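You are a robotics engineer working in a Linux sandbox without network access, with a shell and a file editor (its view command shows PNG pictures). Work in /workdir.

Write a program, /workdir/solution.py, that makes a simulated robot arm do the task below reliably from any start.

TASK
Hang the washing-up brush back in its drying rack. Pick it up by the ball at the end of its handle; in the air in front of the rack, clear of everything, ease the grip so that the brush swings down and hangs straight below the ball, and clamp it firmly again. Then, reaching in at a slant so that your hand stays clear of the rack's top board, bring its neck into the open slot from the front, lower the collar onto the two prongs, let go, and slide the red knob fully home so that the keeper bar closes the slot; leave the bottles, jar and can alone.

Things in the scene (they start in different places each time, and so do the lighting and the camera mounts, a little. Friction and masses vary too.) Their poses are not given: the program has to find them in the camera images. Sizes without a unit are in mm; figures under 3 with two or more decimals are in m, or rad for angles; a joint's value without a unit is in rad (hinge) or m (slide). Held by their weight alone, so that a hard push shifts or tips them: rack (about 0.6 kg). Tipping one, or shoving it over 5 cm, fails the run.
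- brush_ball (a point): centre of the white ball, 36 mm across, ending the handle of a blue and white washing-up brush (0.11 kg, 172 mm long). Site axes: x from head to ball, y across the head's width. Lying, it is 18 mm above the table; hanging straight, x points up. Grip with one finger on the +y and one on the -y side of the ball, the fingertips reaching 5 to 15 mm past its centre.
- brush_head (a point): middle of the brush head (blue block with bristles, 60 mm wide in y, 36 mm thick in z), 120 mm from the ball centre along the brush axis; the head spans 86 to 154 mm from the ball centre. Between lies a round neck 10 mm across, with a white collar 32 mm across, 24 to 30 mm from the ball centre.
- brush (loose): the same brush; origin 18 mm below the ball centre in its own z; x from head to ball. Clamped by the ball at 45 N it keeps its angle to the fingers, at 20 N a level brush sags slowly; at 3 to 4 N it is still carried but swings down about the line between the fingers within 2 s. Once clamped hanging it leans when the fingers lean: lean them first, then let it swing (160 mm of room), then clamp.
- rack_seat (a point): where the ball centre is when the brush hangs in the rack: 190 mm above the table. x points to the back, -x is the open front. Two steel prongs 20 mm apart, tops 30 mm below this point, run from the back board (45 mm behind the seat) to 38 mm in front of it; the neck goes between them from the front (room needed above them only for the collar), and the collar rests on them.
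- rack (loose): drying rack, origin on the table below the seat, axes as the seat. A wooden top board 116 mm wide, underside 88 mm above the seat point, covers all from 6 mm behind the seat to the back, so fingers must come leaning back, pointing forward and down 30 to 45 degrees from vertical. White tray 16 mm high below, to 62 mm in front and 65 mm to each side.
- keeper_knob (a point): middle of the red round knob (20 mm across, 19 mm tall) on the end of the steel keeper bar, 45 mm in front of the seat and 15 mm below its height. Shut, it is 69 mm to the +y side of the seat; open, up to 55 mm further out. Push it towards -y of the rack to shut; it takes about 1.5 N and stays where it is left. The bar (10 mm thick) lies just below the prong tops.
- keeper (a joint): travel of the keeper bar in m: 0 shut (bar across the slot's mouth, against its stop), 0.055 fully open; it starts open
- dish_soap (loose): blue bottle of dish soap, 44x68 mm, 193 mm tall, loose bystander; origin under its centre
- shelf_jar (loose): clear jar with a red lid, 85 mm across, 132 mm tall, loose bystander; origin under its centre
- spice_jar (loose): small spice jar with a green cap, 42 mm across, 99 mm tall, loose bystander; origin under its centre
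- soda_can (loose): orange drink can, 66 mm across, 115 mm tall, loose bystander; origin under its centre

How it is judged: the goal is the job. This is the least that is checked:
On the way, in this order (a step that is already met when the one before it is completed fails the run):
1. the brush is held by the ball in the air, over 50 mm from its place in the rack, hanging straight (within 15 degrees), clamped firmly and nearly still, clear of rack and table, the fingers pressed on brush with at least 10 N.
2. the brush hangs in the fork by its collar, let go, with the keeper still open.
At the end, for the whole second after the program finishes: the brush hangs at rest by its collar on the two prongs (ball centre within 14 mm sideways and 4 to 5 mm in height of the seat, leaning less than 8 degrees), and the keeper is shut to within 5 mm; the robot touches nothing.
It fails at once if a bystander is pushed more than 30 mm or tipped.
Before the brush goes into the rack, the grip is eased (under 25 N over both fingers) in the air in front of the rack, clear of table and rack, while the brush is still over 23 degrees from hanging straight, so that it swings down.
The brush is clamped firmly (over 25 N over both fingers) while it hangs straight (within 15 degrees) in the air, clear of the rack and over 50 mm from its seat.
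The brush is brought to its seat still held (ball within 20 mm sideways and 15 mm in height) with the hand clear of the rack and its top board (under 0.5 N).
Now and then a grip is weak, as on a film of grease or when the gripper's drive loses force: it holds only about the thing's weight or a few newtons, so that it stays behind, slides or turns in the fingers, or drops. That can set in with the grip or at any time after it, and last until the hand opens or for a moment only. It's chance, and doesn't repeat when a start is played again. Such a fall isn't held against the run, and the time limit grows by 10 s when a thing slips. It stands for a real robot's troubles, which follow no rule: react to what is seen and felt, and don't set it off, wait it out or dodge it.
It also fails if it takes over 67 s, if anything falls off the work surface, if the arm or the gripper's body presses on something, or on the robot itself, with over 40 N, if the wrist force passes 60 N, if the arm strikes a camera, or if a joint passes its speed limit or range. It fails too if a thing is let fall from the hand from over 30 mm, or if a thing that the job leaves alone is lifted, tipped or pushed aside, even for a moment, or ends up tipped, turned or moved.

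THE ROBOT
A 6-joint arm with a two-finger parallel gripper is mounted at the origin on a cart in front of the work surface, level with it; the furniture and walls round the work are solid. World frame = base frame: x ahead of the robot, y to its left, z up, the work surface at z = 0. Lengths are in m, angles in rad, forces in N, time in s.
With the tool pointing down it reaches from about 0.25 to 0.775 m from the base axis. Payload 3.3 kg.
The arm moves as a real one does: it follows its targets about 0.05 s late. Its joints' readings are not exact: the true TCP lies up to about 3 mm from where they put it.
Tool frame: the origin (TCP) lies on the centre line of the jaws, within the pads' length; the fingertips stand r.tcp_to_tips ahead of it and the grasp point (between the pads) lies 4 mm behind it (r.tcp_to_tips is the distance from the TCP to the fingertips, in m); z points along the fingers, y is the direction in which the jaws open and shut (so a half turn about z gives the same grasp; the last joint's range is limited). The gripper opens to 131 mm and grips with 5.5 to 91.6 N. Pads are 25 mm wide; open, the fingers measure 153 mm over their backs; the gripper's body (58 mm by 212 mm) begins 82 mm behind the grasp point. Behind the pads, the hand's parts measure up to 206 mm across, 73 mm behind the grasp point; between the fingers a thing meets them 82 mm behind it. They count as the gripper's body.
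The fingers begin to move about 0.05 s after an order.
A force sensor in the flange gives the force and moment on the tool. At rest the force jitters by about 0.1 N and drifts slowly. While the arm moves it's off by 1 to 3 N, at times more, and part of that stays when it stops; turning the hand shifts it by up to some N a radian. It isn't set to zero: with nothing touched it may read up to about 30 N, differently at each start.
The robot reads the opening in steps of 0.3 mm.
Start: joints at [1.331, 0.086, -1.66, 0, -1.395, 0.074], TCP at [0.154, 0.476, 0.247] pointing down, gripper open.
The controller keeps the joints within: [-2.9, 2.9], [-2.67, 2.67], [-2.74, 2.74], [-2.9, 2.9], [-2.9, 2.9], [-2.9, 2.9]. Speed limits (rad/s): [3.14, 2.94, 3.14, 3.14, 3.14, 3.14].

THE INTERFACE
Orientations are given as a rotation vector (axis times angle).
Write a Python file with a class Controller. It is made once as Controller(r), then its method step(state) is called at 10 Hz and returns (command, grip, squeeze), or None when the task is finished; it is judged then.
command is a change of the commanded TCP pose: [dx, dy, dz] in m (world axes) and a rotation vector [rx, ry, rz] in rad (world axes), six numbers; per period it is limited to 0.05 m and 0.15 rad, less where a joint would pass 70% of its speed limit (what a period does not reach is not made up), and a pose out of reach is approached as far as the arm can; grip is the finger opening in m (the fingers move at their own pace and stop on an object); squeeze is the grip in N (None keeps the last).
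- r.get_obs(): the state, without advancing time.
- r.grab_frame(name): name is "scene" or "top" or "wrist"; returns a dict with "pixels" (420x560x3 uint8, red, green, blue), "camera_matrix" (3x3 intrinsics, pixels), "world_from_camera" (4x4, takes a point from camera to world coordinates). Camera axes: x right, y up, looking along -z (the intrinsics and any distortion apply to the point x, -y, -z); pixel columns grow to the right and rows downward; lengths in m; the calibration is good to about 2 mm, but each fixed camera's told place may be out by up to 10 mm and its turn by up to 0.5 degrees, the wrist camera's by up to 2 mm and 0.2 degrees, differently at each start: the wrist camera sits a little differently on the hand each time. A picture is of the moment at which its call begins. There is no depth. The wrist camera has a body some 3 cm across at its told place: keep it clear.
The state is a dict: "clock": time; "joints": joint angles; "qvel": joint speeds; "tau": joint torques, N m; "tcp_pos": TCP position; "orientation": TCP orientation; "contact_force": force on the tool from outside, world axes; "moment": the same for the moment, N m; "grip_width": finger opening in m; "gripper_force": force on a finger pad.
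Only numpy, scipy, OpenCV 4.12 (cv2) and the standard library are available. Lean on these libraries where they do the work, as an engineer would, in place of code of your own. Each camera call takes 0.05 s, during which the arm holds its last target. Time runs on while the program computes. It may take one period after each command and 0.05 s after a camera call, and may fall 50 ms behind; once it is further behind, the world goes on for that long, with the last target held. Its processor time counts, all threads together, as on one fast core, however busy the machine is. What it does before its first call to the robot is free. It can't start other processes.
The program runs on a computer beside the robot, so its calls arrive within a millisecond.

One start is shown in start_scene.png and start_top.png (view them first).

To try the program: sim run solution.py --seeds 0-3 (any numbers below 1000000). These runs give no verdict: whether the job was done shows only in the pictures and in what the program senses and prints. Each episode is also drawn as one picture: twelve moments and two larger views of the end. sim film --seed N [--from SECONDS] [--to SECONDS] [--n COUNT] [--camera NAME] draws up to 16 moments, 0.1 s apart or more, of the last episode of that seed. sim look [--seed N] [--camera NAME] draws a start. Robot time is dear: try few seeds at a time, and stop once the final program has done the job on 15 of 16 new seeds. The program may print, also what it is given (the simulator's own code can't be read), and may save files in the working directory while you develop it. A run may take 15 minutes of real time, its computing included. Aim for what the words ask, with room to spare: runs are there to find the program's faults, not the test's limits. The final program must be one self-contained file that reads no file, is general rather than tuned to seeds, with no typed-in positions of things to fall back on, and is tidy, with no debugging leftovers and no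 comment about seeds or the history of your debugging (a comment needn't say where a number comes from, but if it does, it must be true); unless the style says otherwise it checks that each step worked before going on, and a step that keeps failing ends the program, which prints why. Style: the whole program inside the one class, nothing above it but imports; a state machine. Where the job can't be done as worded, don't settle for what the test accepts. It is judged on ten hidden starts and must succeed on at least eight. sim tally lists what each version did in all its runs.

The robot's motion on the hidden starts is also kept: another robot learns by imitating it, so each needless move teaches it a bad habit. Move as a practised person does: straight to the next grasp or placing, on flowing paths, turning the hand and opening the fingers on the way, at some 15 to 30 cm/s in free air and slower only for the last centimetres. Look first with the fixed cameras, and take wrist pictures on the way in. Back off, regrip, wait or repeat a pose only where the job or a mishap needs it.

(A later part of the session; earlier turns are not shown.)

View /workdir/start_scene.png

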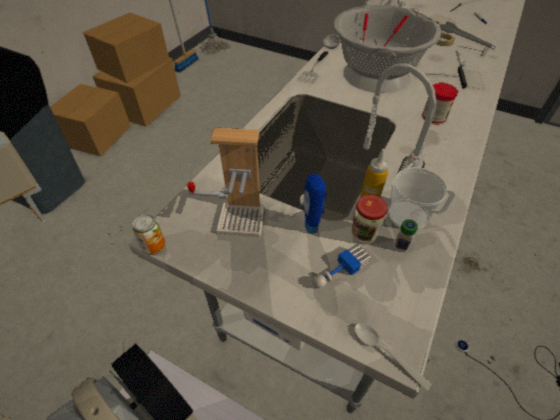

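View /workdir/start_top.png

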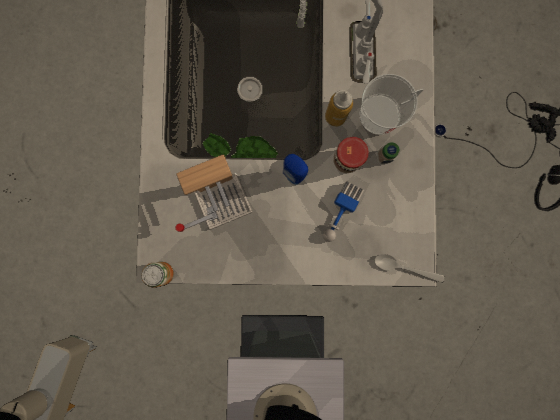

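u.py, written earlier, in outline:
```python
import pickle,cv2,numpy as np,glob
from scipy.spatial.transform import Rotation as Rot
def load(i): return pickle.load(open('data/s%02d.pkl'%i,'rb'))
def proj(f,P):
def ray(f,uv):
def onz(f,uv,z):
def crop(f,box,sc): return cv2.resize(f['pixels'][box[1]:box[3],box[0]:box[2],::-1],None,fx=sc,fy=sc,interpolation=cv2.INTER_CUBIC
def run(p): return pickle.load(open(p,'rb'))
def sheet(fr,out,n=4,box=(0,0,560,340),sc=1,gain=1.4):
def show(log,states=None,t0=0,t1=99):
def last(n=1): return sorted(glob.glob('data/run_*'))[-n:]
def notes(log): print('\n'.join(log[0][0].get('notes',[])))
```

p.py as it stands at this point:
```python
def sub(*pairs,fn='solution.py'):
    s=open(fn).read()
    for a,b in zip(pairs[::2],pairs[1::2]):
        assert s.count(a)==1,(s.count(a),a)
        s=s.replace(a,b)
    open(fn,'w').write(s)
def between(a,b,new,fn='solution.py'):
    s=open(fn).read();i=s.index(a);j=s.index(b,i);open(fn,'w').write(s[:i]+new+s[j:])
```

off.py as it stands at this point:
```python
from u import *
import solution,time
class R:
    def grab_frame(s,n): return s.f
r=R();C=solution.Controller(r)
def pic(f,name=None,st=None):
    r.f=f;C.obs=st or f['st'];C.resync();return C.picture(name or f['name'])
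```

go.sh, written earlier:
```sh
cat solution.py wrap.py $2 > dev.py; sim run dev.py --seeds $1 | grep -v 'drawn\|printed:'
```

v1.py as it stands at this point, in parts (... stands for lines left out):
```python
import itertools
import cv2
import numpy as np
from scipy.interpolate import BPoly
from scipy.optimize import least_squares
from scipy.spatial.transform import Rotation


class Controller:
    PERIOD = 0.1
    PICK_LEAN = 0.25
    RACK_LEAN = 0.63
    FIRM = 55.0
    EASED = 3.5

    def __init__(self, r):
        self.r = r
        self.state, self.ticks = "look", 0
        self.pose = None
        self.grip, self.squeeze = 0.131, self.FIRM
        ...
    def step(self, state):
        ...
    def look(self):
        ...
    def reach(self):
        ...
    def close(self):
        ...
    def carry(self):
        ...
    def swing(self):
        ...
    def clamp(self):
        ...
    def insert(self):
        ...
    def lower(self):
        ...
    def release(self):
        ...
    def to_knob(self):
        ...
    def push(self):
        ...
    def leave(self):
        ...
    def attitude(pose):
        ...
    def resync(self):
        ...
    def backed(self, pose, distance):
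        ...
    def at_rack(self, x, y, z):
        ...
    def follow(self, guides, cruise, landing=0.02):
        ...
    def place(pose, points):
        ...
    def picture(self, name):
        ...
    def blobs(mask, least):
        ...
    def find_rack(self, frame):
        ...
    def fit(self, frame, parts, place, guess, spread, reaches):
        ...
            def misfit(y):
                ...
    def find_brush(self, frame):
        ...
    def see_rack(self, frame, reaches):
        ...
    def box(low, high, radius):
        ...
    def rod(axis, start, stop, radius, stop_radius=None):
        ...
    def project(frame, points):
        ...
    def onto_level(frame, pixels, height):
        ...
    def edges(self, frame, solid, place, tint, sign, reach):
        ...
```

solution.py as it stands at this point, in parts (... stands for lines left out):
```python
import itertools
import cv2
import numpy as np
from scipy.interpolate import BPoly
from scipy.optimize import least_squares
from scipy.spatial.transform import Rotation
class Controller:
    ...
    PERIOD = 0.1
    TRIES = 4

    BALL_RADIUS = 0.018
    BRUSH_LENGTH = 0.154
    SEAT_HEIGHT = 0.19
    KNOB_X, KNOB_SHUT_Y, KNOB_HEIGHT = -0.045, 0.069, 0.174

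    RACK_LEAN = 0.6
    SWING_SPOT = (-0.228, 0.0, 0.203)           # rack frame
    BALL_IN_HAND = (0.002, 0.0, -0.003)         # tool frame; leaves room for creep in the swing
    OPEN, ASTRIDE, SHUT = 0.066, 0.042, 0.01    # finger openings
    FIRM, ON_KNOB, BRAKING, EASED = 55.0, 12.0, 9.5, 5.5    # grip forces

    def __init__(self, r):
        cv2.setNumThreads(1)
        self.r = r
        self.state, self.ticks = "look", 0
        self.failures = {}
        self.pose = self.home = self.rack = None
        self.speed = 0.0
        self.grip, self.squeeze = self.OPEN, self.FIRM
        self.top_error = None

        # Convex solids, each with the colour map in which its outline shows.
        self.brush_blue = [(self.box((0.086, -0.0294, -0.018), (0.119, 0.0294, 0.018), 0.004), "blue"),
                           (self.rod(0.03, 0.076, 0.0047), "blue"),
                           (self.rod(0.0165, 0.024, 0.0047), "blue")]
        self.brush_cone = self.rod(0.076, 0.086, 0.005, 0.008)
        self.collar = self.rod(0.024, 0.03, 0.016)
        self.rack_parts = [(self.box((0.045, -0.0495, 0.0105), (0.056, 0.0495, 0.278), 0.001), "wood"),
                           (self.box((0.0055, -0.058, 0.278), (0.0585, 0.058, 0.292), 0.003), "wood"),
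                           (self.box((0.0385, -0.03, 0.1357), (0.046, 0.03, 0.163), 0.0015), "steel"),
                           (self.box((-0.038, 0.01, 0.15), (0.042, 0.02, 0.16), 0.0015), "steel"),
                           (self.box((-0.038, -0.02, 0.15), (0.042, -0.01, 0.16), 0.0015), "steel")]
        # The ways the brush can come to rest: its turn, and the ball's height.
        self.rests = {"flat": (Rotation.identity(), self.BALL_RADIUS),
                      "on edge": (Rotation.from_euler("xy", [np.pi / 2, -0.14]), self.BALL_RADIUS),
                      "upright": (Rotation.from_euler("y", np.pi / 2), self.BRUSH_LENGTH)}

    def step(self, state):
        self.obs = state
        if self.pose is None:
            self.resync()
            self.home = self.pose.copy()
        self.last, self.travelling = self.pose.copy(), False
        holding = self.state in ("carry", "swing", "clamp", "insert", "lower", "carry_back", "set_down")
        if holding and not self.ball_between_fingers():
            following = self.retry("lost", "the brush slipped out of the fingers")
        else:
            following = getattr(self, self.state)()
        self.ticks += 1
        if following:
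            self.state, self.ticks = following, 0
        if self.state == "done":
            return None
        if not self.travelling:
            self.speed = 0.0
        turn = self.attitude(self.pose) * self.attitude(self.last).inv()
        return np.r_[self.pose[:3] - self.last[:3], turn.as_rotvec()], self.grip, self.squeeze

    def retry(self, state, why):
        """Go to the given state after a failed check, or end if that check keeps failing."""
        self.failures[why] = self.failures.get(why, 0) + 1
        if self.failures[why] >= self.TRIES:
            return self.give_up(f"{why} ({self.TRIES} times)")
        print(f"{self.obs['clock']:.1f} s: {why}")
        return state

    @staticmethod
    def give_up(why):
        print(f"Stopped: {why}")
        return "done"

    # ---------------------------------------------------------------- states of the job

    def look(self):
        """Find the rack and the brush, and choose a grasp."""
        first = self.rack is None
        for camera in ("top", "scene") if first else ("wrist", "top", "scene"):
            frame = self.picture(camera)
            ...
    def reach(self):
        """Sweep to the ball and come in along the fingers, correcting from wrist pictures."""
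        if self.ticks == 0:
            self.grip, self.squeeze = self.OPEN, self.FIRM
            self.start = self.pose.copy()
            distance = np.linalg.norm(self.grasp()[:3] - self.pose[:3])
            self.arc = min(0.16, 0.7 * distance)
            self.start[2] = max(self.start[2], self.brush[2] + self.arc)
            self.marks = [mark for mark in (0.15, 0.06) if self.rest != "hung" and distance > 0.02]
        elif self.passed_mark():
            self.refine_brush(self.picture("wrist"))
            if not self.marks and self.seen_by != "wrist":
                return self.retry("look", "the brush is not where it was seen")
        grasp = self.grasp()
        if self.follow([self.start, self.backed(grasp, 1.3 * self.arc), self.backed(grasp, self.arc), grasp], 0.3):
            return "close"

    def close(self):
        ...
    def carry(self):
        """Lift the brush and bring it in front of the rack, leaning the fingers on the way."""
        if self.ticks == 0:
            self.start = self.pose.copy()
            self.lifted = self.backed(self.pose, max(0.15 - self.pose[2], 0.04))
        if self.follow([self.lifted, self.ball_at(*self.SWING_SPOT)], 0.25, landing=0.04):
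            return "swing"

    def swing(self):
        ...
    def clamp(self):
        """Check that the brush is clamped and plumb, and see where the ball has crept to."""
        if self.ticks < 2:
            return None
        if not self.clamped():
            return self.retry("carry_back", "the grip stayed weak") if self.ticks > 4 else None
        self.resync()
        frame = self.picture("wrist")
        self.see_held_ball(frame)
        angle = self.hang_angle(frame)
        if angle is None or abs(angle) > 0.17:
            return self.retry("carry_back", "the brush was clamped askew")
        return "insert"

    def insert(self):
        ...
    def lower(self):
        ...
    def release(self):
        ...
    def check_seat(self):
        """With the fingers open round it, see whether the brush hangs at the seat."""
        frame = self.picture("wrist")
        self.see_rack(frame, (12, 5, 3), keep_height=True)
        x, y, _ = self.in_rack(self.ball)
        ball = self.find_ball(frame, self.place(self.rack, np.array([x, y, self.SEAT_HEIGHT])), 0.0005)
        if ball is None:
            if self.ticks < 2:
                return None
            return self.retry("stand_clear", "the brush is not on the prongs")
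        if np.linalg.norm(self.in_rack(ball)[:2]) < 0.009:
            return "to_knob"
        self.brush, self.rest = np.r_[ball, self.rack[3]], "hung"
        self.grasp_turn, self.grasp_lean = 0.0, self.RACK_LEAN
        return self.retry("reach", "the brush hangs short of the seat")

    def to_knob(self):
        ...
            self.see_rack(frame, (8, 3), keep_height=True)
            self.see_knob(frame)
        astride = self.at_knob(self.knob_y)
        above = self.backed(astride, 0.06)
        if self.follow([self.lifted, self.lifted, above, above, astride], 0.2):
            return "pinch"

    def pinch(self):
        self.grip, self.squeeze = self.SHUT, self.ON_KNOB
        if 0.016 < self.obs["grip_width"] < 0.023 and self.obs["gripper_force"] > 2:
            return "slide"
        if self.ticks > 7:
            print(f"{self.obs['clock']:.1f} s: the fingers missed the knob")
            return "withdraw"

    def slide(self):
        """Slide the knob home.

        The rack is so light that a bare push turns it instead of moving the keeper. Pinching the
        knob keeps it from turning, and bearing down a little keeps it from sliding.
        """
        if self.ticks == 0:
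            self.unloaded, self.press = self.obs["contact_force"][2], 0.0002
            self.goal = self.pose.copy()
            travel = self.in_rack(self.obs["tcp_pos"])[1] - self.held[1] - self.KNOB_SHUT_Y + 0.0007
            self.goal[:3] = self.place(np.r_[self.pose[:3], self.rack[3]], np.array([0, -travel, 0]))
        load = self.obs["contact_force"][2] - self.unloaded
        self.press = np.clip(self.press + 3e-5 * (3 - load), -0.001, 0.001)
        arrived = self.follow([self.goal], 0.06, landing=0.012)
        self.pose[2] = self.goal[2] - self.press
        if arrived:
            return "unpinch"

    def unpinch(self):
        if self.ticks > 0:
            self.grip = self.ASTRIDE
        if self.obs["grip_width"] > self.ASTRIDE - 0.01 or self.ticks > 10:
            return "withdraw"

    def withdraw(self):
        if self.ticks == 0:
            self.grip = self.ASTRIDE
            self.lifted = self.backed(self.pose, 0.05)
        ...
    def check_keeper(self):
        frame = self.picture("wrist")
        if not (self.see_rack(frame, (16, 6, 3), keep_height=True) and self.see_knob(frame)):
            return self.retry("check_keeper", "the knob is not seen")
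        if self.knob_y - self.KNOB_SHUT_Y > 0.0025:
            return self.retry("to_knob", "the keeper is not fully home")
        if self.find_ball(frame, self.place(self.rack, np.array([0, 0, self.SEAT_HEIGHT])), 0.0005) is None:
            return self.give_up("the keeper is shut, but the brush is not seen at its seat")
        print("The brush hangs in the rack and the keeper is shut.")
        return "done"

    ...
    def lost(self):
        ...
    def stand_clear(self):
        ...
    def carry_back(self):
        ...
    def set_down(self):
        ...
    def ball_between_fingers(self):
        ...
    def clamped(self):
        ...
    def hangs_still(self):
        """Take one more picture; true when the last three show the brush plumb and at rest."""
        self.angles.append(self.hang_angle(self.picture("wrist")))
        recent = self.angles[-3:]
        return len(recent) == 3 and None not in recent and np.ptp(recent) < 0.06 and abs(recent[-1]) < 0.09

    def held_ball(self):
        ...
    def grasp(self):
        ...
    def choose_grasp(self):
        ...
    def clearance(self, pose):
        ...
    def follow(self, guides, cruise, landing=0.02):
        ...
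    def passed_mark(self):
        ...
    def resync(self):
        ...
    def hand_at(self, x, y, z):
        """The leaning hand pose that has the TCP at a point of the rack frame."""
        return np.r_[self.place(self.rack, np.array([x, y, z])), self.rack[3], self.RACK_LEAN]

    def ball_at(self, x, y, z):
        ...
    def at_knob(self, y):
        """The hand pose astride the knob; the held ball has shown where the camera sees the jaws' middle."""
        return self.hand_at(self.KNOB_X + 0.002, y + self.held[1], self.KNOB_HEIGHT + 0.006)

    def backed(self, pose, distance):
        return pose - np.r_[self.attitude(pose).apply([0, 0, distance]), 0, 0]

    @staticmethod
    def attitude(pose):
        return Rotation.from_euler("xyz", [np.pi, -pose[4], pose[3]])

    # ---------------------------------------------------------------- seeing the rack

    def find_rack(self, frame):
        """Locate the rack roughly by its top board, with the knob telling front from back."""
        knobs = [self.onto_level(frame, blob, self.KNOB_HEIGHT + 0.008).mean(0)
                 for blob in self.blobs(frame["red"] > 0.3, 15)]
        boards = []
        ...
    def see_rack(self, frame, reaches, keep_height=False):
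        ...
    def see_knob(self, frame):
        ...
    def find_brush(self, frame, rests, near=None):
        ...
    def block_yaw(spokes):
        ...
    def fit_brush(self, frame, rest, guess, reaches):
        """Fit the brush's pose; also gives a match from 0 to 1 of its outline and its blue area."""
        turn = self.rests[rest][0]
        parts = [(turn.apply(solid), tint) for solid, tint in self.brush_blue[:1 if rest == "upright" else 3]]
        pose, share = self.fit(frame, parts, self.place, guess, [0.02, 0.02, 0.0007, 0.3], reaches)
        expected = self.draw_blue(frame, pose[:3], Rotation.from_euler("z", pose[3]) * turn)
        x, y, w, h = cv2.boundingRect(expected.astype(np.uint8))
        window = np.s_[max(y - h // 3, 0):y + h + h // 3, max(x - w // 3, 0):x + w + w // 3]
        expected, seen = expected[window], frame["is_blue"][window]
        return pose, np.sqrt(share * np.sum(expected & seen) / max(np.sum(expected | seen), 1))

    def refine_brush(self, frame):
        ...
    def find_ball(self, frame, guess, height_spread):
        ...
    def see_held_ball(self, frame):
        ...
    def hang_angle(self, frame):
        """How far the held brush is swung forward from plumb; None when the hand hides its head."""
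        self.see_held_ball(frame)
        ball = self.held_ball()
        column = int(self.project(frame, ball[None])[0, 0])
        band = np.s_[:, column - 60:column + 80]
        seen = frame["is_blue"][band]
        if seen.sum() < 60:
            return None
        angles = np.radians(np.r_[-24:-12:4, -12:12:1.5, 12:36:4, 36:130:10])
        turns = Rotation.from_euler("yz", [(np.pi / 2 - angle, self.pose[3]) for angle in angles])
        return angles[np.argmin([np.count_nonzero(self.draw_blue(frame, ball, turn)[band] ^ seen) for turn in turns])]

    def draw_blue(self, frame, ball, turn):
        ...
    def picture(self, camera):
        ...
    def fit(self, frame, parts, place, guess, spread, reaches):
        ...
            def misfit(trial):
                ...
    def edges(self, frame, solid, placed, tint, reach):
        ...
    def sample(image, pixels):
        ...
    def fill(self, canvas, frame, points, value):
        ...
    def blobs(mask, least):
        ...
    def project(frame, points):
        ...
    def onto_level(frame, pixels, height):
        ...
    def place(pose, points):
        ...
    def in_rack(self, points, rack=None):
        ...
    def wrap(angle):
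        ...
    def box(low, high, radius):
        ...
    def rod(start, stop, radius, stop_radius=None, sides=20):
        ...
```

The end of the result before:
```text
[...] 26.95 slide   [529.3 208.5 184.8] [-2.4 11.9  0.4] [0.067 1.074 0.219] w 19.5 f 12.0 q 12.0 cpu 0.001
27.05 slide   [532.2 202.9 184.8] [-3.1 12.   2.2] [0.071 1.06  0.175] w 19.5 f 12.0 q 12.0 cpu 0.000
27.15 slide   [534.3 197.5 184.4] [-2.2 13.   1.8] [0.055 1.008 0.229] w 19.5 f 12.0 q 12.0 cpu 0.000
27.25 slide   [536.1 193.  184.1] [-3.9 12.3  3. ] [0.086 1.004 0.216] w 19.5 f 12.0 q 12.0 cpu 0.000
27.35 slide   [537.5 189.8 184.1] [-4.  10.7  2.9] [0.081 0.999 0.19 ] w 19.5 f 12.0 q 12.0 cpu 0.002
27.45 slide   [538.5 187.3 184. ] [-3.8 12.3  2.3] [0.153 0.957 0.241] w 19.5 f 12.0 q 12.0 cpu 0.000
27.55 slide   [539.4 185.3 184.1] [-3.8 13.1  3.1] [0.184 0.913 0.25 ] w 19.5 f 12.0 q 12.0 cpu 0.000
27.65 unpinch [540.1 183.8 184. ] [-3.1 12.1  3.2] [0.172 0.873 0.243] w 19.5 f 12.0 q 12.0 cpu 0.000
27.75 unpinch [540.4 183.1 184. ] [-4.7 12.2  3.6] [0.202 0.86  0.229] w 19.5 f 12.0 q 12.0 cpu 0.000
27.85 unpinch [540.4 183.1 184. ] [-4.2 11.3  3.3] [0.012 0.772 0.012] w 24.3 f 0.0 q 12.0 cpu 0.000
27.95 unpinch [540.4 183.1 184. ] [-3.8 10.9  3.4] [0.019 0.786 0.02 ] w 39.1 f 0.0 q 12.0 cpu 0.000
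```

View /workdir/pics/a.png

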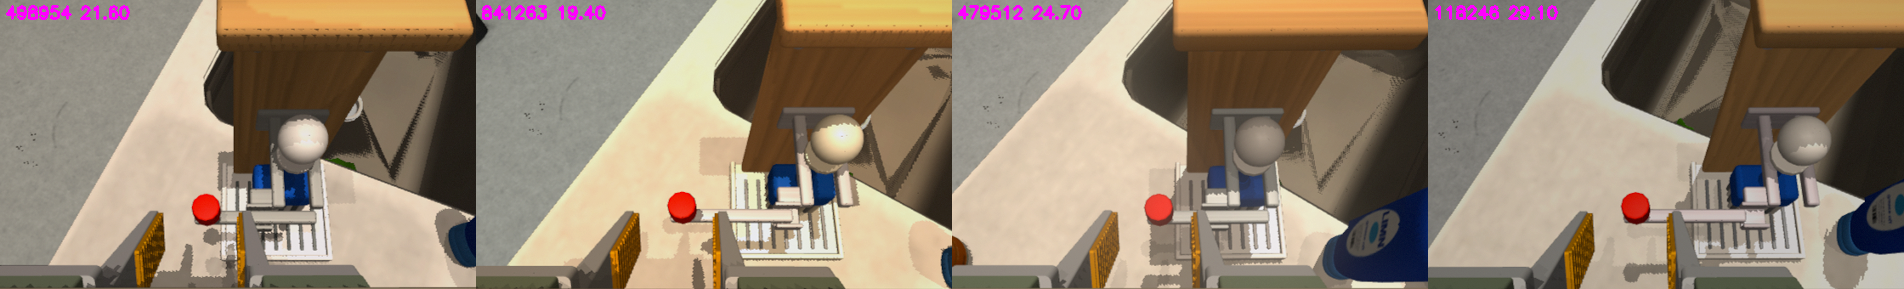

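```bash
cd /workdir; python3 - <<'E'
from u import *
fs=[]
for p in last(4):
    log,fr=run(p);s=[f for f in fr if f['state']=='swing'];c=[f for f in fr if f['state']=='clamp'];fs+=[s[0],s[1],s[-1]]
    print(p);show(log,('close','lost'));i=[k for k,l in enumerate(log) if l[1]=='close'][0];print(log[i][2][:3]*1000)
    if '841263' in p: show(log,('carry',),4,5.1)
sheet(fs,'pics/a.png',6,(160,200,320,360),2,1.6)
E
```

View /workdir/pics/a.png

```text
data/run_6734498954.pkl
4.15 close   [ 500.4 -178.8   19.4] [  1.5 -12.    1.5] [-0.301  0.185 -0.16 ] w 65.9 f 0.0 q 55.0 cpu 0.000
4.25 close   [ 500.7 -178.7   18.3] [  1.8 -12.1   0.9] [-0.3    0.194 -0.156] w 60.8 f 0.0 q 55.0 cpu 0.000
4.35 close   [ 500.8 -178.7   18.4] [  1.9 -12.    1.4] [-0.308  0.197 -0.166] w 40.8 f 0.0 q 55.0 cpu 0.000
4.45 close   [ 500.8 -178.7   18.4] [  2.1 -11.8   0.9] [-0.34   0.191 -0.177] w 34.5 f 55.0 q 55.0 cpu 0.000
[ 500.7538 -178.9611   18.1996]
data/run_6734841263.pkl
4.25 close   [ 462.8 -125.3   17.5] [-1.4  7.8  7.1] [ 0.231  0.317 -0.036] w 65.9 f 0.0 q 55.0 cpu 0.000
4.35 close   [ 462.8 -125.3   17.5] [-1.5  8.3  7.6] [ 0.224  0.305 -0.046] w 60.8 f 0.0 q 55.0 cpu 0.000
4.45 close   [ 462.8 -125.3   17.5] [-1.1  8.   7.5] [ 0.235  0.3   -0.059] w 40.8 f 0.0 q 55.0 cpu 0.000
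4.55 close   [ 462.8 -125.3   17.5] [-1.2  7.8  7.4] [ 0.204  0.301 -0.075] w 34.5 f 55.0 q 55.0 cpu 0.000
5.05 lost    [ 458.7 -123.2   49.6] [-2.1  7.5  9.5] [ 0.236  0.275 -0.04 ] w 11.6 f 0.0 q 55.0 cpu 0.000
5.15 lost    [ 458.9 -122.5   49.6] [-0.7  6.7  7.5] [ 0.233  0.319 -0.051] w 15.6 f 0.0 q 55.0 cpu 0.000
5.25 lost    [ 458.1 -121.8   48.3] [-0.9  7.6  7.3] [ 0.228  0.324 -0.07 ] w 35.9 f 0.0 q 55.0 cpu 0.000
5.35 lost    [ 457.6 -121.2   47.3] [-1.8  6.5  6.8] [ 0.23   0.312 -0.025] w 58.3 f 0.0 q 55.0 cpu 0.000
5.45 lost    [ 457.4 -120.8   46.9] [-1.3  7.2  7.9] [ 0.228  0.325 -0.043] w 65.1 f 0.0 q 55.0 cpu 0.000
5.55 lost    [ 457.4 -120.6   46.7] [-0.9  7.7  7.7] [ 0.234  0.315 -0.059] w 65.9 f 0.0 q 55.0 cpu 0.000
5.65 lost    [ 457.4 -120.6   46.7] [-1.2  7.6  7.2] [ 0.227  0.316 -0.075] w 65.9 f 0.0 q 55.0 cpu 0.000
6.70 close   [ 461.3 -124.9   18.4] [-1.4  7.7  6.6] [ 0.203  0.3   -0.04 ] w 65.9 f 0.0 q 55.0 cpu 0.000
6.80 close   [ 461.5 -125.    18.4] [-1.3  7.4  7.4] [ 0.227  0.297 -0.043] w 60.8 f 0.0 q 55.0 cpu 0.000
6.90 close   [ 461.7 -125.1   18.5] [-0.9  7.3  7.4] [ 0.231  0.303 -0.057] w 40.8 f 0.0 q 55.0 cpu 0.000
7.00 close   [ 461.6 -125.1   18.5] [-1.   7.5  7. ] [ 0.232  0.31  -0.062] w 34.5 f 55.0 q 55.0 cpu 0.000
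[ 462.7919 -125.5465   17.3783]
4.65 carry   [ 462.8 -125.3   17.5] [-1.3  7.6  7.5] [ 0.197  0.306 -0.087] w 34.5 f 55.0 q 55.0 cpu 0.000
4.75 carry   [ 462.9 -125.4   18.5] [-0.4  8.3  5.6] [ 0.229  0.242 -0.044] w 35.7 f 4.2 q 55.0 cpu 0.000
4.85 carry   [ 460.2 -125.4   24.9] [-0.6  7.9  7.2] [ 0.227  0.31  -0.053] w 35.7 f 3.5 q 55.0 cpu 0.000
4.95 carry   [ 458.1 -124.8   38.3] [-2.6  8.1  9.7] [ 0.066  0.356 -0.101] w 23.2 f 2.1 q 55.0 cpu 0.000
data/run_6747479512.pkl
4.15 close   [504.5 -75.6  19.5] [-8.4 -4.5 -8.1] [-0.014  0.133  0.182] w 65.9 f 0.0 q 55.0 cpu 0.001
4.25 close   [504.6 -75.6  18.7] [-9.3 -5.2 -7.2] [0.005 0.139 0.198] w 60.8 f 0.0 q 55.0 cpu 0.000
4.35 close   [504.5 -75.6  18.6] [-8.9 -4.9 -6.9] [-0.004  0.141  0.21 ] w 40.8 f 0.0 q 55.0 cpu 0.000
4.45 close   [504.6 -75.6  18.6] [-9.2 -4.9 -6.7] [0.006 0.128 0.222] w 34.5 f 55.0 q 55.0 cpu 0.000
[504.4898 -75.8109  18.4542]
data/run_6763118246.pkl
3.95 close   [481.9 -99.1  20.7] [-2.2 10.9  1.2] [ 0.271  0.365 -0.185] w 65.9 f 0.0 q 55.0 cpu 0.000
4.05 close   [481.9 -98.9  19.7] [-2.8 10.5  1.9] [ 0.221  0.386 -0.186] w 60.8 f 0.0 q 55.0 cpu 0.000
4.15 close   [481.9 -98.9  19.7] [-2.5 10.4  2. ] [ 0.211  0.374 -0.185] w 40.8 f 0.0 q 55.0 cpu 0.000
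4.25 close   [482.  -98.9  19.7] [-2.5 10.2  2.2] [ 0.181  0.352 -0.215] w 34.5 f 55.0 q 55.0 cpu 0.000
15.45 lost    [513.3 -93.  158. ] [-2.6 12.9 10.8] [ 0.678  0.113 -0.19 ] w 35.4 f 5.5 q 55.0 cpu 0.000
15.55 lost    [513.2 -92.9 157.8] [-2.3 11.2  2.5] [ 0.261  0.055 -0.196] w 39.6 f 0.0 q 55.0 cpu 0.000
15.65 lost    [512.9 -92.9 157.4] [-3.3 11.3  2. ] [ 0.254  0.128 -0.199] w 59.1 f 0.0 q 55.0 cpu 0.000
15.75 lost    [512.8 -92.9 157.3] [-2.8 11.5  1.8] [ 0.285  0.096 -0.188] w 65.1 f 0.0 q 55.0 cpu 0.000
15.85 lost    [512.8 -92.9 157.2] [-2.6 11.7  1.8] [ 0.278  0.089 -0.186] w 65.9 f 0.0 q 55.0 cpu 0.000
15.95 lost    [512.8 -92.9 157.2] [-2.8 11.6  1.7] [ 0.278  0.088 -0.196] w 65.9 f 0.0 q 55.0 cpu 0.000
16.05 lost    [513.  -92.9 157.2] [-2.7 11.3  1.6] [ 0.283  0.085 -0.196] w 65.9 f 0.0 q 55.0 cpu 0.000
16.90 close   [512.2 -92.6 154.5] [-3.  10.9  1.8] [ 0.308 -0.026 -0.227] w 65.9 f 0.0 q 55.0 cpu 0.000
17.00 close   [512.  -92.5 153.6] [-3.4 11.2  1. ] [ 0.308 -0.012 -0.231] w 60.8 f 0.0 q 55.0 cpu 0.000
17.10 close   [512.  -92.5 153.6] [-3.  11.2  1.3] [ 0.297 -0.035 -0.223] w 40.8 f 0.0 q 55.0 cpu 0.001
17.20 close   [511.9 -92.5 153.6] [-3.1 11.1  0.7] [ 0.306 -0.067 -0.24 ] w 34.5 f 55.0 q 55.0 cpu 0.000
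[481.6066 -99.0172  19.2822]
```

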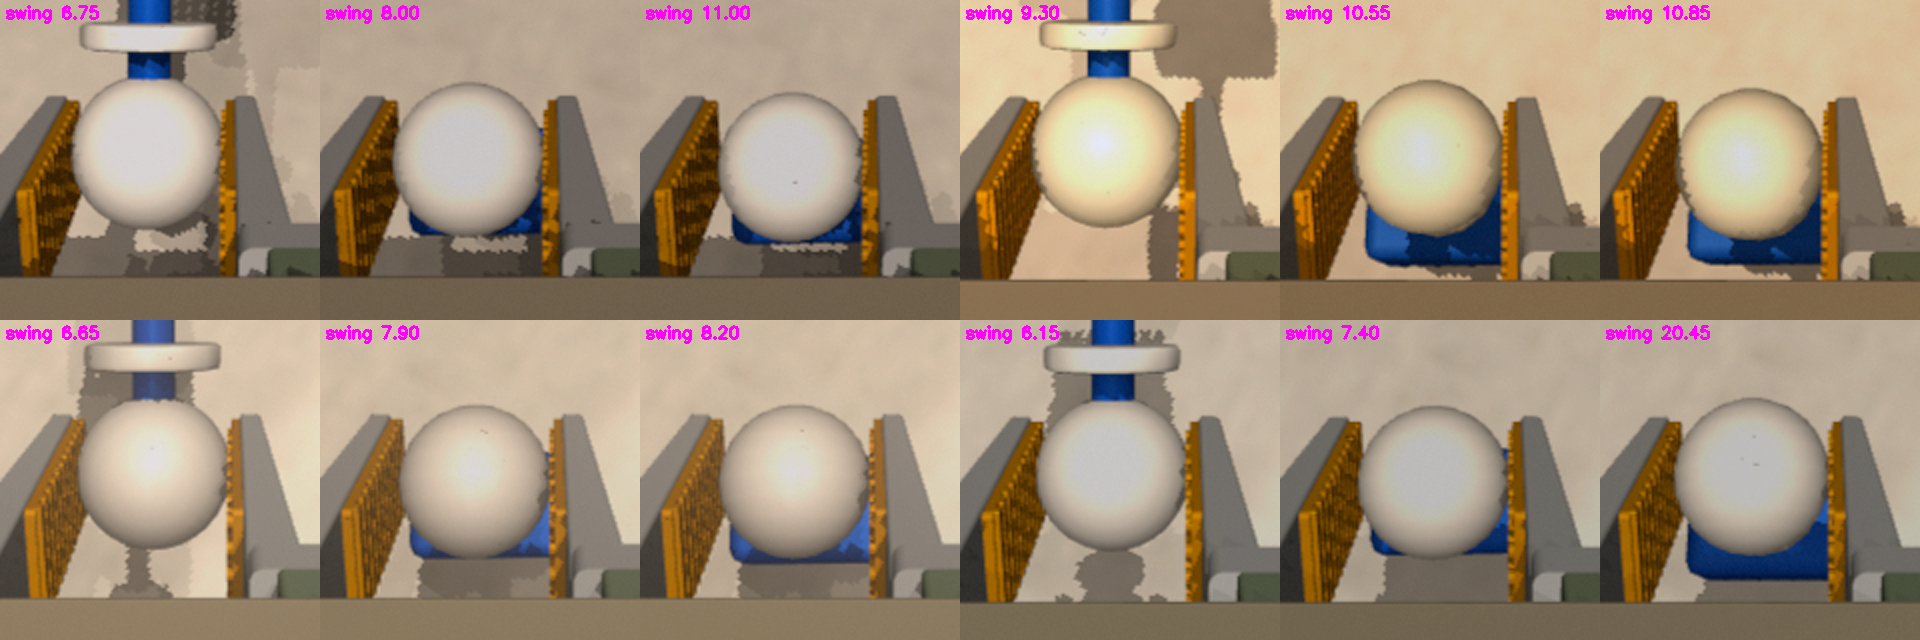

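```bash
cd /workdir; python3 - <<'E'
from u import *
log,fr=run('data/run_6734498954.pkl');show(log,None,9.3,10.2)
log,fr=run('data/run_6734841263.pkl');show(log,None,10,11.2)
E
python3 - <<'E'
from p import *
between('    def pinch(','    def unpinch','''    def pinch(self):
        self.grip, self.squeeze = self.SHUT, self.EASED
        if 0.016 < self.obs["grip_width"] < 0.023 and self.obs["gripper_force"] > 2:
            return "slide"
        if self.ticks > 7:
            print(f"{self.obs['clock']:.1f} s: the fingers missed the knob")
            return "withdraw"

    def slide(self):
        """Slide the knob home.

        The rack is so light that a bare push moves it instead of the keeper. So the knob is
        pinched lightly and the pads wipe down it all the way: their friction presses the rack
        onto the table with a force that is limited by the pinch.
        """
        if self.ticks == 0:
            self.start, self.rack_before = self.pose.copy(), self.rack.copy()
            travel = self.knob_y - self.KNOB_SHUT_Y
            self.marks = [0.6 * travel] if travel > 0.02 else []
        elif self.passed_mark():
            seen = self.see_rack(self.picture("wrist"), (24, 9, 3), keep_height=True)
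            if not seen or np.linalg.norm(self.rack[:2] - self.rack_before[:2]) > 0.008:
                return "unpinch"
        home = self.at_knob(self.KNOB_SHUT_Y - 0.0007)
        home[2:] = self.start[2:]
        arrived = self.follow([home], 0.06 if self.ticks else 0.005, landing=0.015)
        self.pose[2] = self.start[2] - min(0.001 + 0.0005 * self.ticks, 0.008)
        if arrived:
            return "unpinch"

''')
sub('FIRM, ON_KNOB, BRAKING, EASED = 55.0, 12.0, 9.5, 5.5    # grip forces','FIRM, BRAKING, EASED = 55.0, 9.5, 5.5       # grip forces',
'self.KNOB_X + 0.002, y + self.held[1], self.KNOB_HEIGHT + 0.006','self.KNOB_X + 0.002, y + self.held[1], self.KNOB_HEIGHT + 0.011',
'''        return angles[np.argmin([np.count_nonzero(self.draw_blue(frame, ball, turn)[band] ^ seen) for turn in turns])]
''','''        return angles[np.argmax([self.overlap(self.draw_blue(frame, ball, turn)[band], seen) for turn in turns])]
''','''        expected, seen = expected[window], frame["is_blue"][window]
        return pose, np.sqrt(share * np.sum(expected & seen) / max(np.sum(expected | seen), 1))''','''        return pose, np.sqrt(share * self.overlap(expected[window], frame["is_blue"][window]))''',
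'''    @staticmethod
    def blobs''','''    @staticmethod
    def overlap(one, other):
        return np.count_nonzero(one & other) / max(np.count_nonzero(one | other), 1)

    @staticmethod
    def blobs''',
'abs(recent[-1]) < 0.09','abs(recent[-1]) < self.PLUMB','abs(angle) > 0.17:','abs(angle) > self.PLUMB + 0.03:',
'''    RACK_LEAN = 0.6
''','''    RACK_LEAN = 0.63
    PLUMB = 0.18                                # the pads' friction can stop the swing this far short
''',
'''            return self.retry("carry_back", "the brush was clamped askew")
''','''            return self.retry("carry_back", "the brush was clamped askew")
        # The clamped brush leans with the fingers, which takes out what is left of its tilt.
        self.lean = np.clip(self.RACK_LEAN - angle, np.radians(31), np.radians(42))
''','self.rack[3], self.RACK_LEAN]','self.rack[3], self.lean]',
'''            self.start = self.pose.copy()
            self.lifted = self.backed(self.pose, max''','''            self.lean = self.RACK_LEAN
            self.lifted = self.backed(self.pose, max''','self.grasp_turn, self.grasp_lean = 0.0, self.RACK_LEAN','self.grasp_turn, self.grasp_lean = 0.0, self.lean',
'''        self.speed = 0.0
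        self.grip''','''        self.speed, self.lean = 0.0, self.RACK_LEAN
        self.grip''','(16, 6, 3), keep_height=True) and self.see_knob','(24, 9, 3), keep_height=True) and self.see_knob')
E
cat > t5.py <<'E'
from off import *
for p in last(4):
    log,fr=run(p);C.held=np.array([0,0,-.002]);o=[]
    for f in fr:
        if f['state'] in('swing','set_down'): a=C.hang_angle(pic(f));o.append(a and round(np.degrees(a)))
    print([x if x is None else int(x) for x in o])
E
python3 t5.py; sh go.sh 8-9;python3 - <<'E'
from u import *
for p in last(2):
    log,fr=run(p);print(p);notes(log);show(log,('pinch','slide','unpinch'))
E
```

```text
9.35 swing   [399.2 114.2 200. ] [  2.1 -11.4   0.8] [-0.46   0.749 -0.234] w 35.4 f 5.5 q 5.5 cpu 0.066
9.50 swing   [399.2 114.1 200. ] [  1.8 -11.7   0.4] [-0.461  0.761 -0.226] w 35.4 f 5.5 q 5.5 cpu 0.069
9.65 swing   [399.2 114.1 200. ] [  1.8 -11.7   0.7] [-0.458  0.755 -0.21 ] w 35.4 f 5.5 q 5.5 cpu 0.083
9.80 swing   [399.2 114.2 200. ] [  2.1 -11.7   0. ] [-0.463  0.78  -0.231] w 35.4 f 5.5 q 5.5 cpu 0.086
9.95 swing   [399.1 114.1 199.9] [  1.9 -11.5   0.9] [-0.474  0.769 -0.231] w 35.4 f 5.5 q 5.5 cpu 0.060
10.10 swing   [399.1 114.1 199.9] [  2.1 -11.4   0.8] [-0.438  0.736 -0.232] w 35.4 f 5.5 q 5.5 cpu 0.109
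10.05 swing   [408.3  89.8 200. ] [-2.3  3.2  4.6] [-0.371  0.743 -0.032] w 35.4 f 9.5 q 9.5 cpu 0.000
10.15 swing   [408.3  89.8 200. ] [-2.   2.9  4.5] [-0.387  0.799 -0.045] w 35.4 f 9.5 q 9.5 cpu 0.000
10.25 swing   [408.3  89.8 200. ] [-2.6  3.   4.8] [-0.436  0.863 -0.043] w 35.4 f 9.5 q 9.5 cpu 0.000
10.35 swing   [408.3  89.8 200. ] [-2.   3.1  4.9] [-0.39   0.795 -0.048] w 35.4 f 9.5 q 5.5 cpu 0.000
10.45 swing   [408.3  89.8 200. ] [-2.5  3.1  4.8] [-0.402  0.815 -0.044] w 35.4 f 5.5 q 5.5 cpu 0.000
10.55 swing   [408.3  89.8 200. ] [-2.6  3.2  4.6] [-0.423  0.842 -0.042] w 35.4 f 5.5 q 5.5 cpu 0.074
10.70 swing   [408.3  89.8 200. ] [-2.2  3.3  5.2] [-0.393  0.802 -0.046] w 35.4 f 5.5 q 5.5 cpu 0.057
10.85 swing   [408.3  89.8 200. ] [-2.3  2.9  5.1] [-0.416  0.837 -0.049] w 35.4 f 5.5 q 55.0 cpu 0.052
11.00 clamp   [408.3  89.8 200. ] [-2.2  2.9  5.1] [-0.396  0.84  -0.036] w 34.5 f 55.0 q 55.0 cpu 0.000
11.10 clamp   [408.3  89.8 200. ] [-2.2  3.   5. ] [-0.416  0.835 -0.03 ] w 34.5 f 55.0 q 55.0 cpu 0.000
11.20 clamp   [408.3  89.8 200. ] [-2.4  3.   5. ] [-0.401  0.834 -0.027] w 34.5 f 55.0 q 55.0 cpu 0.093
[126, 6, 6, 6, 4, 6, 4, 6, 6, 6, 6, 6, 6, 4, 2, 4, 3, 3, 4, 3, 3, 4]
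[116, 0, 2, 0]
[116, 4, 4, 4]
[116, 6, 6, 6, 6, 6, 6, 6, 6, 6, 6, 6, 6, 6, 6, 6, 6, 6, 6, 6, 6, 6, 6, 6, 6, 6, 6, 6, 6, 6, 6, 96, 3, 7, 0, 3, 2, 0, 36, 0, 0, 0]
seed 8: ran (18.05 s)
  peaks (forces smoothed over 0.04 s; joint_speed as a share of its limit): {'wrist_N': 11.84, 'joint_speed': 0.28}
    The brush hangs in the rack and the keeper is shut.
    data/run_6954453301.pkl look@0.0 reach@0.1 close@4.2 carry@4.7 swing@7.0 clamp@8.7 insert@9.0 lower@11.3 release@11.8 check_seat@12.1 to_knob@12.2 pinch@14.0 slide@14.3 unpinch@15.6 withdraw@15.9 check_keeper@16.6 maxcpu 0.111
seed 9: ran (18.35 s)
  peaks (forces smoothed over 0.04 s; joint_speed as a share of its limit): {'wrist_N': 12.45, 'joint_speed': 0.54}
    The brush hangs in the rack and the keeper is shut.
    data/run_6951759683.pkl look@0.0 reach@0.1 close@4.2 carry@4.5 swing@6.7 clamp@8.3 insert@8.7 lower@11.0 release@12.1 check_seat@12.4 to_knob@12.6 pinch@14.3 slide@14.6 unpinch@15.8 withdraw@16.2 check_keeper@16.9 maxcpu 0.125
2 run
data/run_6951759683.pkl
2.85 reach brush flat wrist [ 507.3  -77.7   18.  -474. ]
3.30 reach brush flat wrist [ 505.7  -76.4   21.8 -473. ]
6.65 swing ang 116 [-0.7  0.   1.1]
7.90 swing ang 4 [-2.2  0.4 -0. ]
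8.05 swing ang 4 [-2.2  0.4  0. ]
8.20 swing ang 3 [-2.2  0.4  0. ]
8.55 clamp ang 4 [-6.3  0.4  4.2]
9.20 insert rack True [625.6 132.3   4.9 543.3]
9.20 insert knob True [ 123.4 -128. ]
9.65 insert rack True [626.2 132.8   4.3 543.2]
9.65 insert knob True [ 123.  -124.6]
12.40 check_seat rack True [624.8 132.2   4.  547.7]
12.40 check_seat ball True [  0.3  -0.5 190.1]
13.65 to_knob rack True [625.6 132.7   4.  555.5]
13.65 to_knob knob True [ 1.182e+02 -1.000e-01]
15.10 slide rack True [626.8 132.3   4.  540.1]
16.85 check_keeper rack True [630.8 130.9   4.  529.3]
16.85 check_keeper knob True [69.6  0.4]
16.85 check_keeper ball True [  0.3  -0.8 189.8]
14.30 pinch   [526.1 209.8 189.4] [-6.3 -5.  -8.1] [-0.402  0.429  0.12 ] w 41.9 f 0.0 q 5.5 cpu 0.000
14.40 pinch   [526.7 210.1 188.2] [-5.8 -5.9 -7.9] [-0.391  0.452  0.135] w 36.8 f 0.0 q 5.5 cpu 0.000
14.50 pinch   [526.7 210.1 188.3] [-5.2 -6.4 -7.6] [-0.458  0.309  0.08 ] w 19.5 f 5.5 q 5.5 cpu 0.000
14.60 slide   [526.7 210.1 188.2] [-5.8 -6.1 -7.4] [-0.443  0.332  0.074] w 19.5 f 5.5 q 5.5 cpu 0.000
14.70 slide   [526.8 210.1 188.3] [-7.3 -5.2 -8.2] [-0.317  0.781  0.268] w 19.5 f 5.5 q 5.5 cpu 0.000
14.80 slide   [528.2 208.  188.2] [-9.3 -4.  -6.4] [-0.163  0.677  0.273] w 19.5 f 5.5 q 5.5 cpu 0.000
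14.90 slide   [532.1 203.  188.2] [-8.2 -4.3 -3.7] [-0.179  0.642  0.245] w 19.5 f 5.5 q 5.5 cpu 0.001
15.00 slide   [536.5 197.5 188.1] [-8.3 -3.5 -2.1] [-0.103  0.547  0.236] w 19.5 f 5.5 q 5.5 cpu 0.000
15.10 slide   [540.3 192.2 188.1] [-9.8 -4.   0.2] [0.022 0.361 0.22 ] w 19.5 f 5.5 q 5.5 cpu 0.049
15.25 slide   [544.1 187.1 188. ] [-10.6  -5.4   1.2] [0.072 0.338 0.264] w 19.5 f 5.5 q 5.5 cpu 0.000
15.35 slide   [547.9 182.6 187.9] [-10.7  -5.2   2.1] [0.113 0.264 0.248] w 19.5 f 5.5 q 5.5 cpu 0.000
15.45 slide   [551.5 178.  187.7] [-10.4  -5.4   2.6] [0.144 0.144 0.275] w 19.5 f 5.5 q 5.5 cpu 0.000
15.55 slide   [553.9 174.5 187.2] [-10.   -5.8   2.8] [0.119 0.158 0.301] w 19.5 f 5.5 q 5.5 cpu 0.000
15.65 slide   [555.7 171.9 186.7] [-10.5  -1.4   4.2] [0.838 0.178 0.641] w 19.5 f 5.5 q 5.5 cpu 0.000
15.75 slide   [557.2 170.4 186.5] [-10.7  -1.9   4.8] [0.828 0.138 0.621] w 19.5 f 5.5 q 5.5 cpu 0.000
15.85 unpinch [558.1 169.2 186.1] [-10.   -1.7   4.8] [0.841 0.047 0.608] w 19.5 f 5.5 q 5.5 cpu 0.000
15.95 unpinch [558.3 168.8 185.7] [-9.8 -1.6  3.6] [0.85  0.    0.594] w 19.5 f 5.5 q 5.5 cpu 0.000
16.05 unpinch [558.  168.6 185.3] [-6.5 -5.8 -5.7] [-0.368  0.332  0.101] w 24.6 f 0.0 q 5.5 cpu 0.000
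16.15 unpinch [557.4 168.5 184.5] [-7.2 -4.9 -8.2] [-0.409  0.45   0.126] w 39.1 f 0.0 q 5.5 cpu 0.000
data/run_6954453301.pkl
2.95 reach brush flat wrist [ 465.1 -127.1   17.9 -394.5]
3.30 reach brush flat wrist [ 464.1 -126.1   20.7 -393.9]
6.95 swing ang 106 [ 1.6 -1.1 -3. ]
8.20 swing ang 0 [ 0.  -0.7 -4.2]
8.35 swing ang 2 [-0.  -0.7 -3.8]
8.50 swing ang 0 [-0.1 -0.7 -3.9]
8.85 clamp ang 2 [-0.1 -0.7 -3.9]
9.50 insert rack True [597.2 210.5   3.7 539.9]
9.50 insert knob True [ 119.8 -125.8]
9.95 insert rack True [597.5 211.    3.5 540.7]
9.95 insert knob True [ 120.2 -122.9]
12.10 check_seat rack True [596.4 210.5   3.5 547. ]
12.10 check_seat ball True [  2.5   0.3 190. ]
13.35 to_knob rack True [596.3 210.8   3.5 556.3]
13.35 to_knob knob True [120.1  -3.6]
14.80 slide rack True [597.9 209.8   3.5 545.1]
16.55 check_keeper rack True [600.3 209.6   3.5 521.9]
16.55 check_keeper knob True [69.5 -1.4]
16.55 check_keeper ball True [  2.6  -0.  187.8]
14.00 pinch   [495.  289.8 187.8] [-1.8  3.5  4.9] [-0.354  0.705 -0.058] w 41.9 f 0.0 q 5.5 cpu 0.000
14.10 pinch   [496.  290.1 187.5] [-2.4  3.8  5.1] [-0.353  0.731 -0.059] w 36.8 f 0.0 q 5.5 cpu 0.000
14.20 pinch   [496.2 290.1 187.7] [-2.5  4.   4.4] [-0.24   0.791  0.05 ] w 19.5 f 5.5 q 5.5 cpu 0.000
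14.30 slide   [496.2 290.1 187.6] [-2.4  3.5  5.2] [-0.324  0.768 -0.   ] w 19.5 f 5.5 q 5.5 cpu 0.000
14.40 slide   [496.4 290.1 187.7] [-3.   3.6  3.8] [-0.306  1.048  0.121] w 19.5 f 5.5 q 5.5 cpu 0.000
14.50 slide   [497.8 287.9 187.6] [-3.1  4.5  7.3] [-0.062  0.821  0.151] w 19.5 f 5.5 q 5.5 cpu 0.000
14.60 slide   [501.4 282.9 187.6] [-3.8  4.7  8.4] [-0.034  0.766  0.132] w 19.5 f 5.5 q 5.5 cpu 0.000
14.70 slide   [505.2 277.5 187.5] [-4.9  2.7 11.2] [0.074 0.538 0.148] w 19.5 f 5.5 q 5.5 cpu 0.000
14.80 slide   [508.9 272.4 187.5] [-5.   3.5 12.9] [0.158 0.444 0.124] w 19.5 f 5.5 q 5.5 cpu 0.068
14.95 slide   [512.7 267.3 187.4] [-6.5  3.5 15.3] [0.223 0.422 0.116] w 19.5 f 5.5 q 5.5 cpu 0.000
15.05 slide   [516.6 262.7 187.4] [-6.3  2.9 15.4] [0.248 0.342 0.113] w 19.5 f 5.5 q 5.5 cpu 0.001
15.15 slide   [520.3 258.  187.1] [-4.7  2.9 16. ] [0.258 0.302 0.115] w 19.5 f 5.5 q 5.5 cpu 0.000
15.25 slide   [523.2 254.1 186.8] [-5.2  2.7 15.4] [0.229 0.28  0.128] w 19.5 f 5.5 q 5.5 cpu 0.000
15.35 slide   [525.3 251.2 186.4] [-5.9  4.  15.5] [0.241 0.273 0.143] w 19.5 f 5.5 q 5.5 cpu 0.000
15.45 slide   [526.8 248.9 185.9] [-5.7  3.3 15.9] [0.237 0.262 0.129] w 19.5 f 5.5 q 5.5 cpu 0.000
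15.55 unpinch [527.9 247.4 185.5] [-5.8  6.3 16.9] [0.821 0.23  0.426] w 19.5 f 5.5 q 5.5 cpu 0.000
15.65 unpinch [528.4 246.8 185.3] [-5.4  5.5 16.3] [0.777 0.16  0.408] w 19.5 f 5.5 q 5.5 cpu 0.000
15.75 unpinch [528.3 246.7 185. ] [-0.6  3.7  7.6] [-0.256  0.512 -0.074] w 24.6 f 0.0 q 5.5 cpu 0.000
15.85 unpinch [528.2 246.6 184.4] [-1.5  2.6  5.7] [-0.365  0.753 -0.052] w 39.1 f 0.0 q 5.5 cpu 0.000
```

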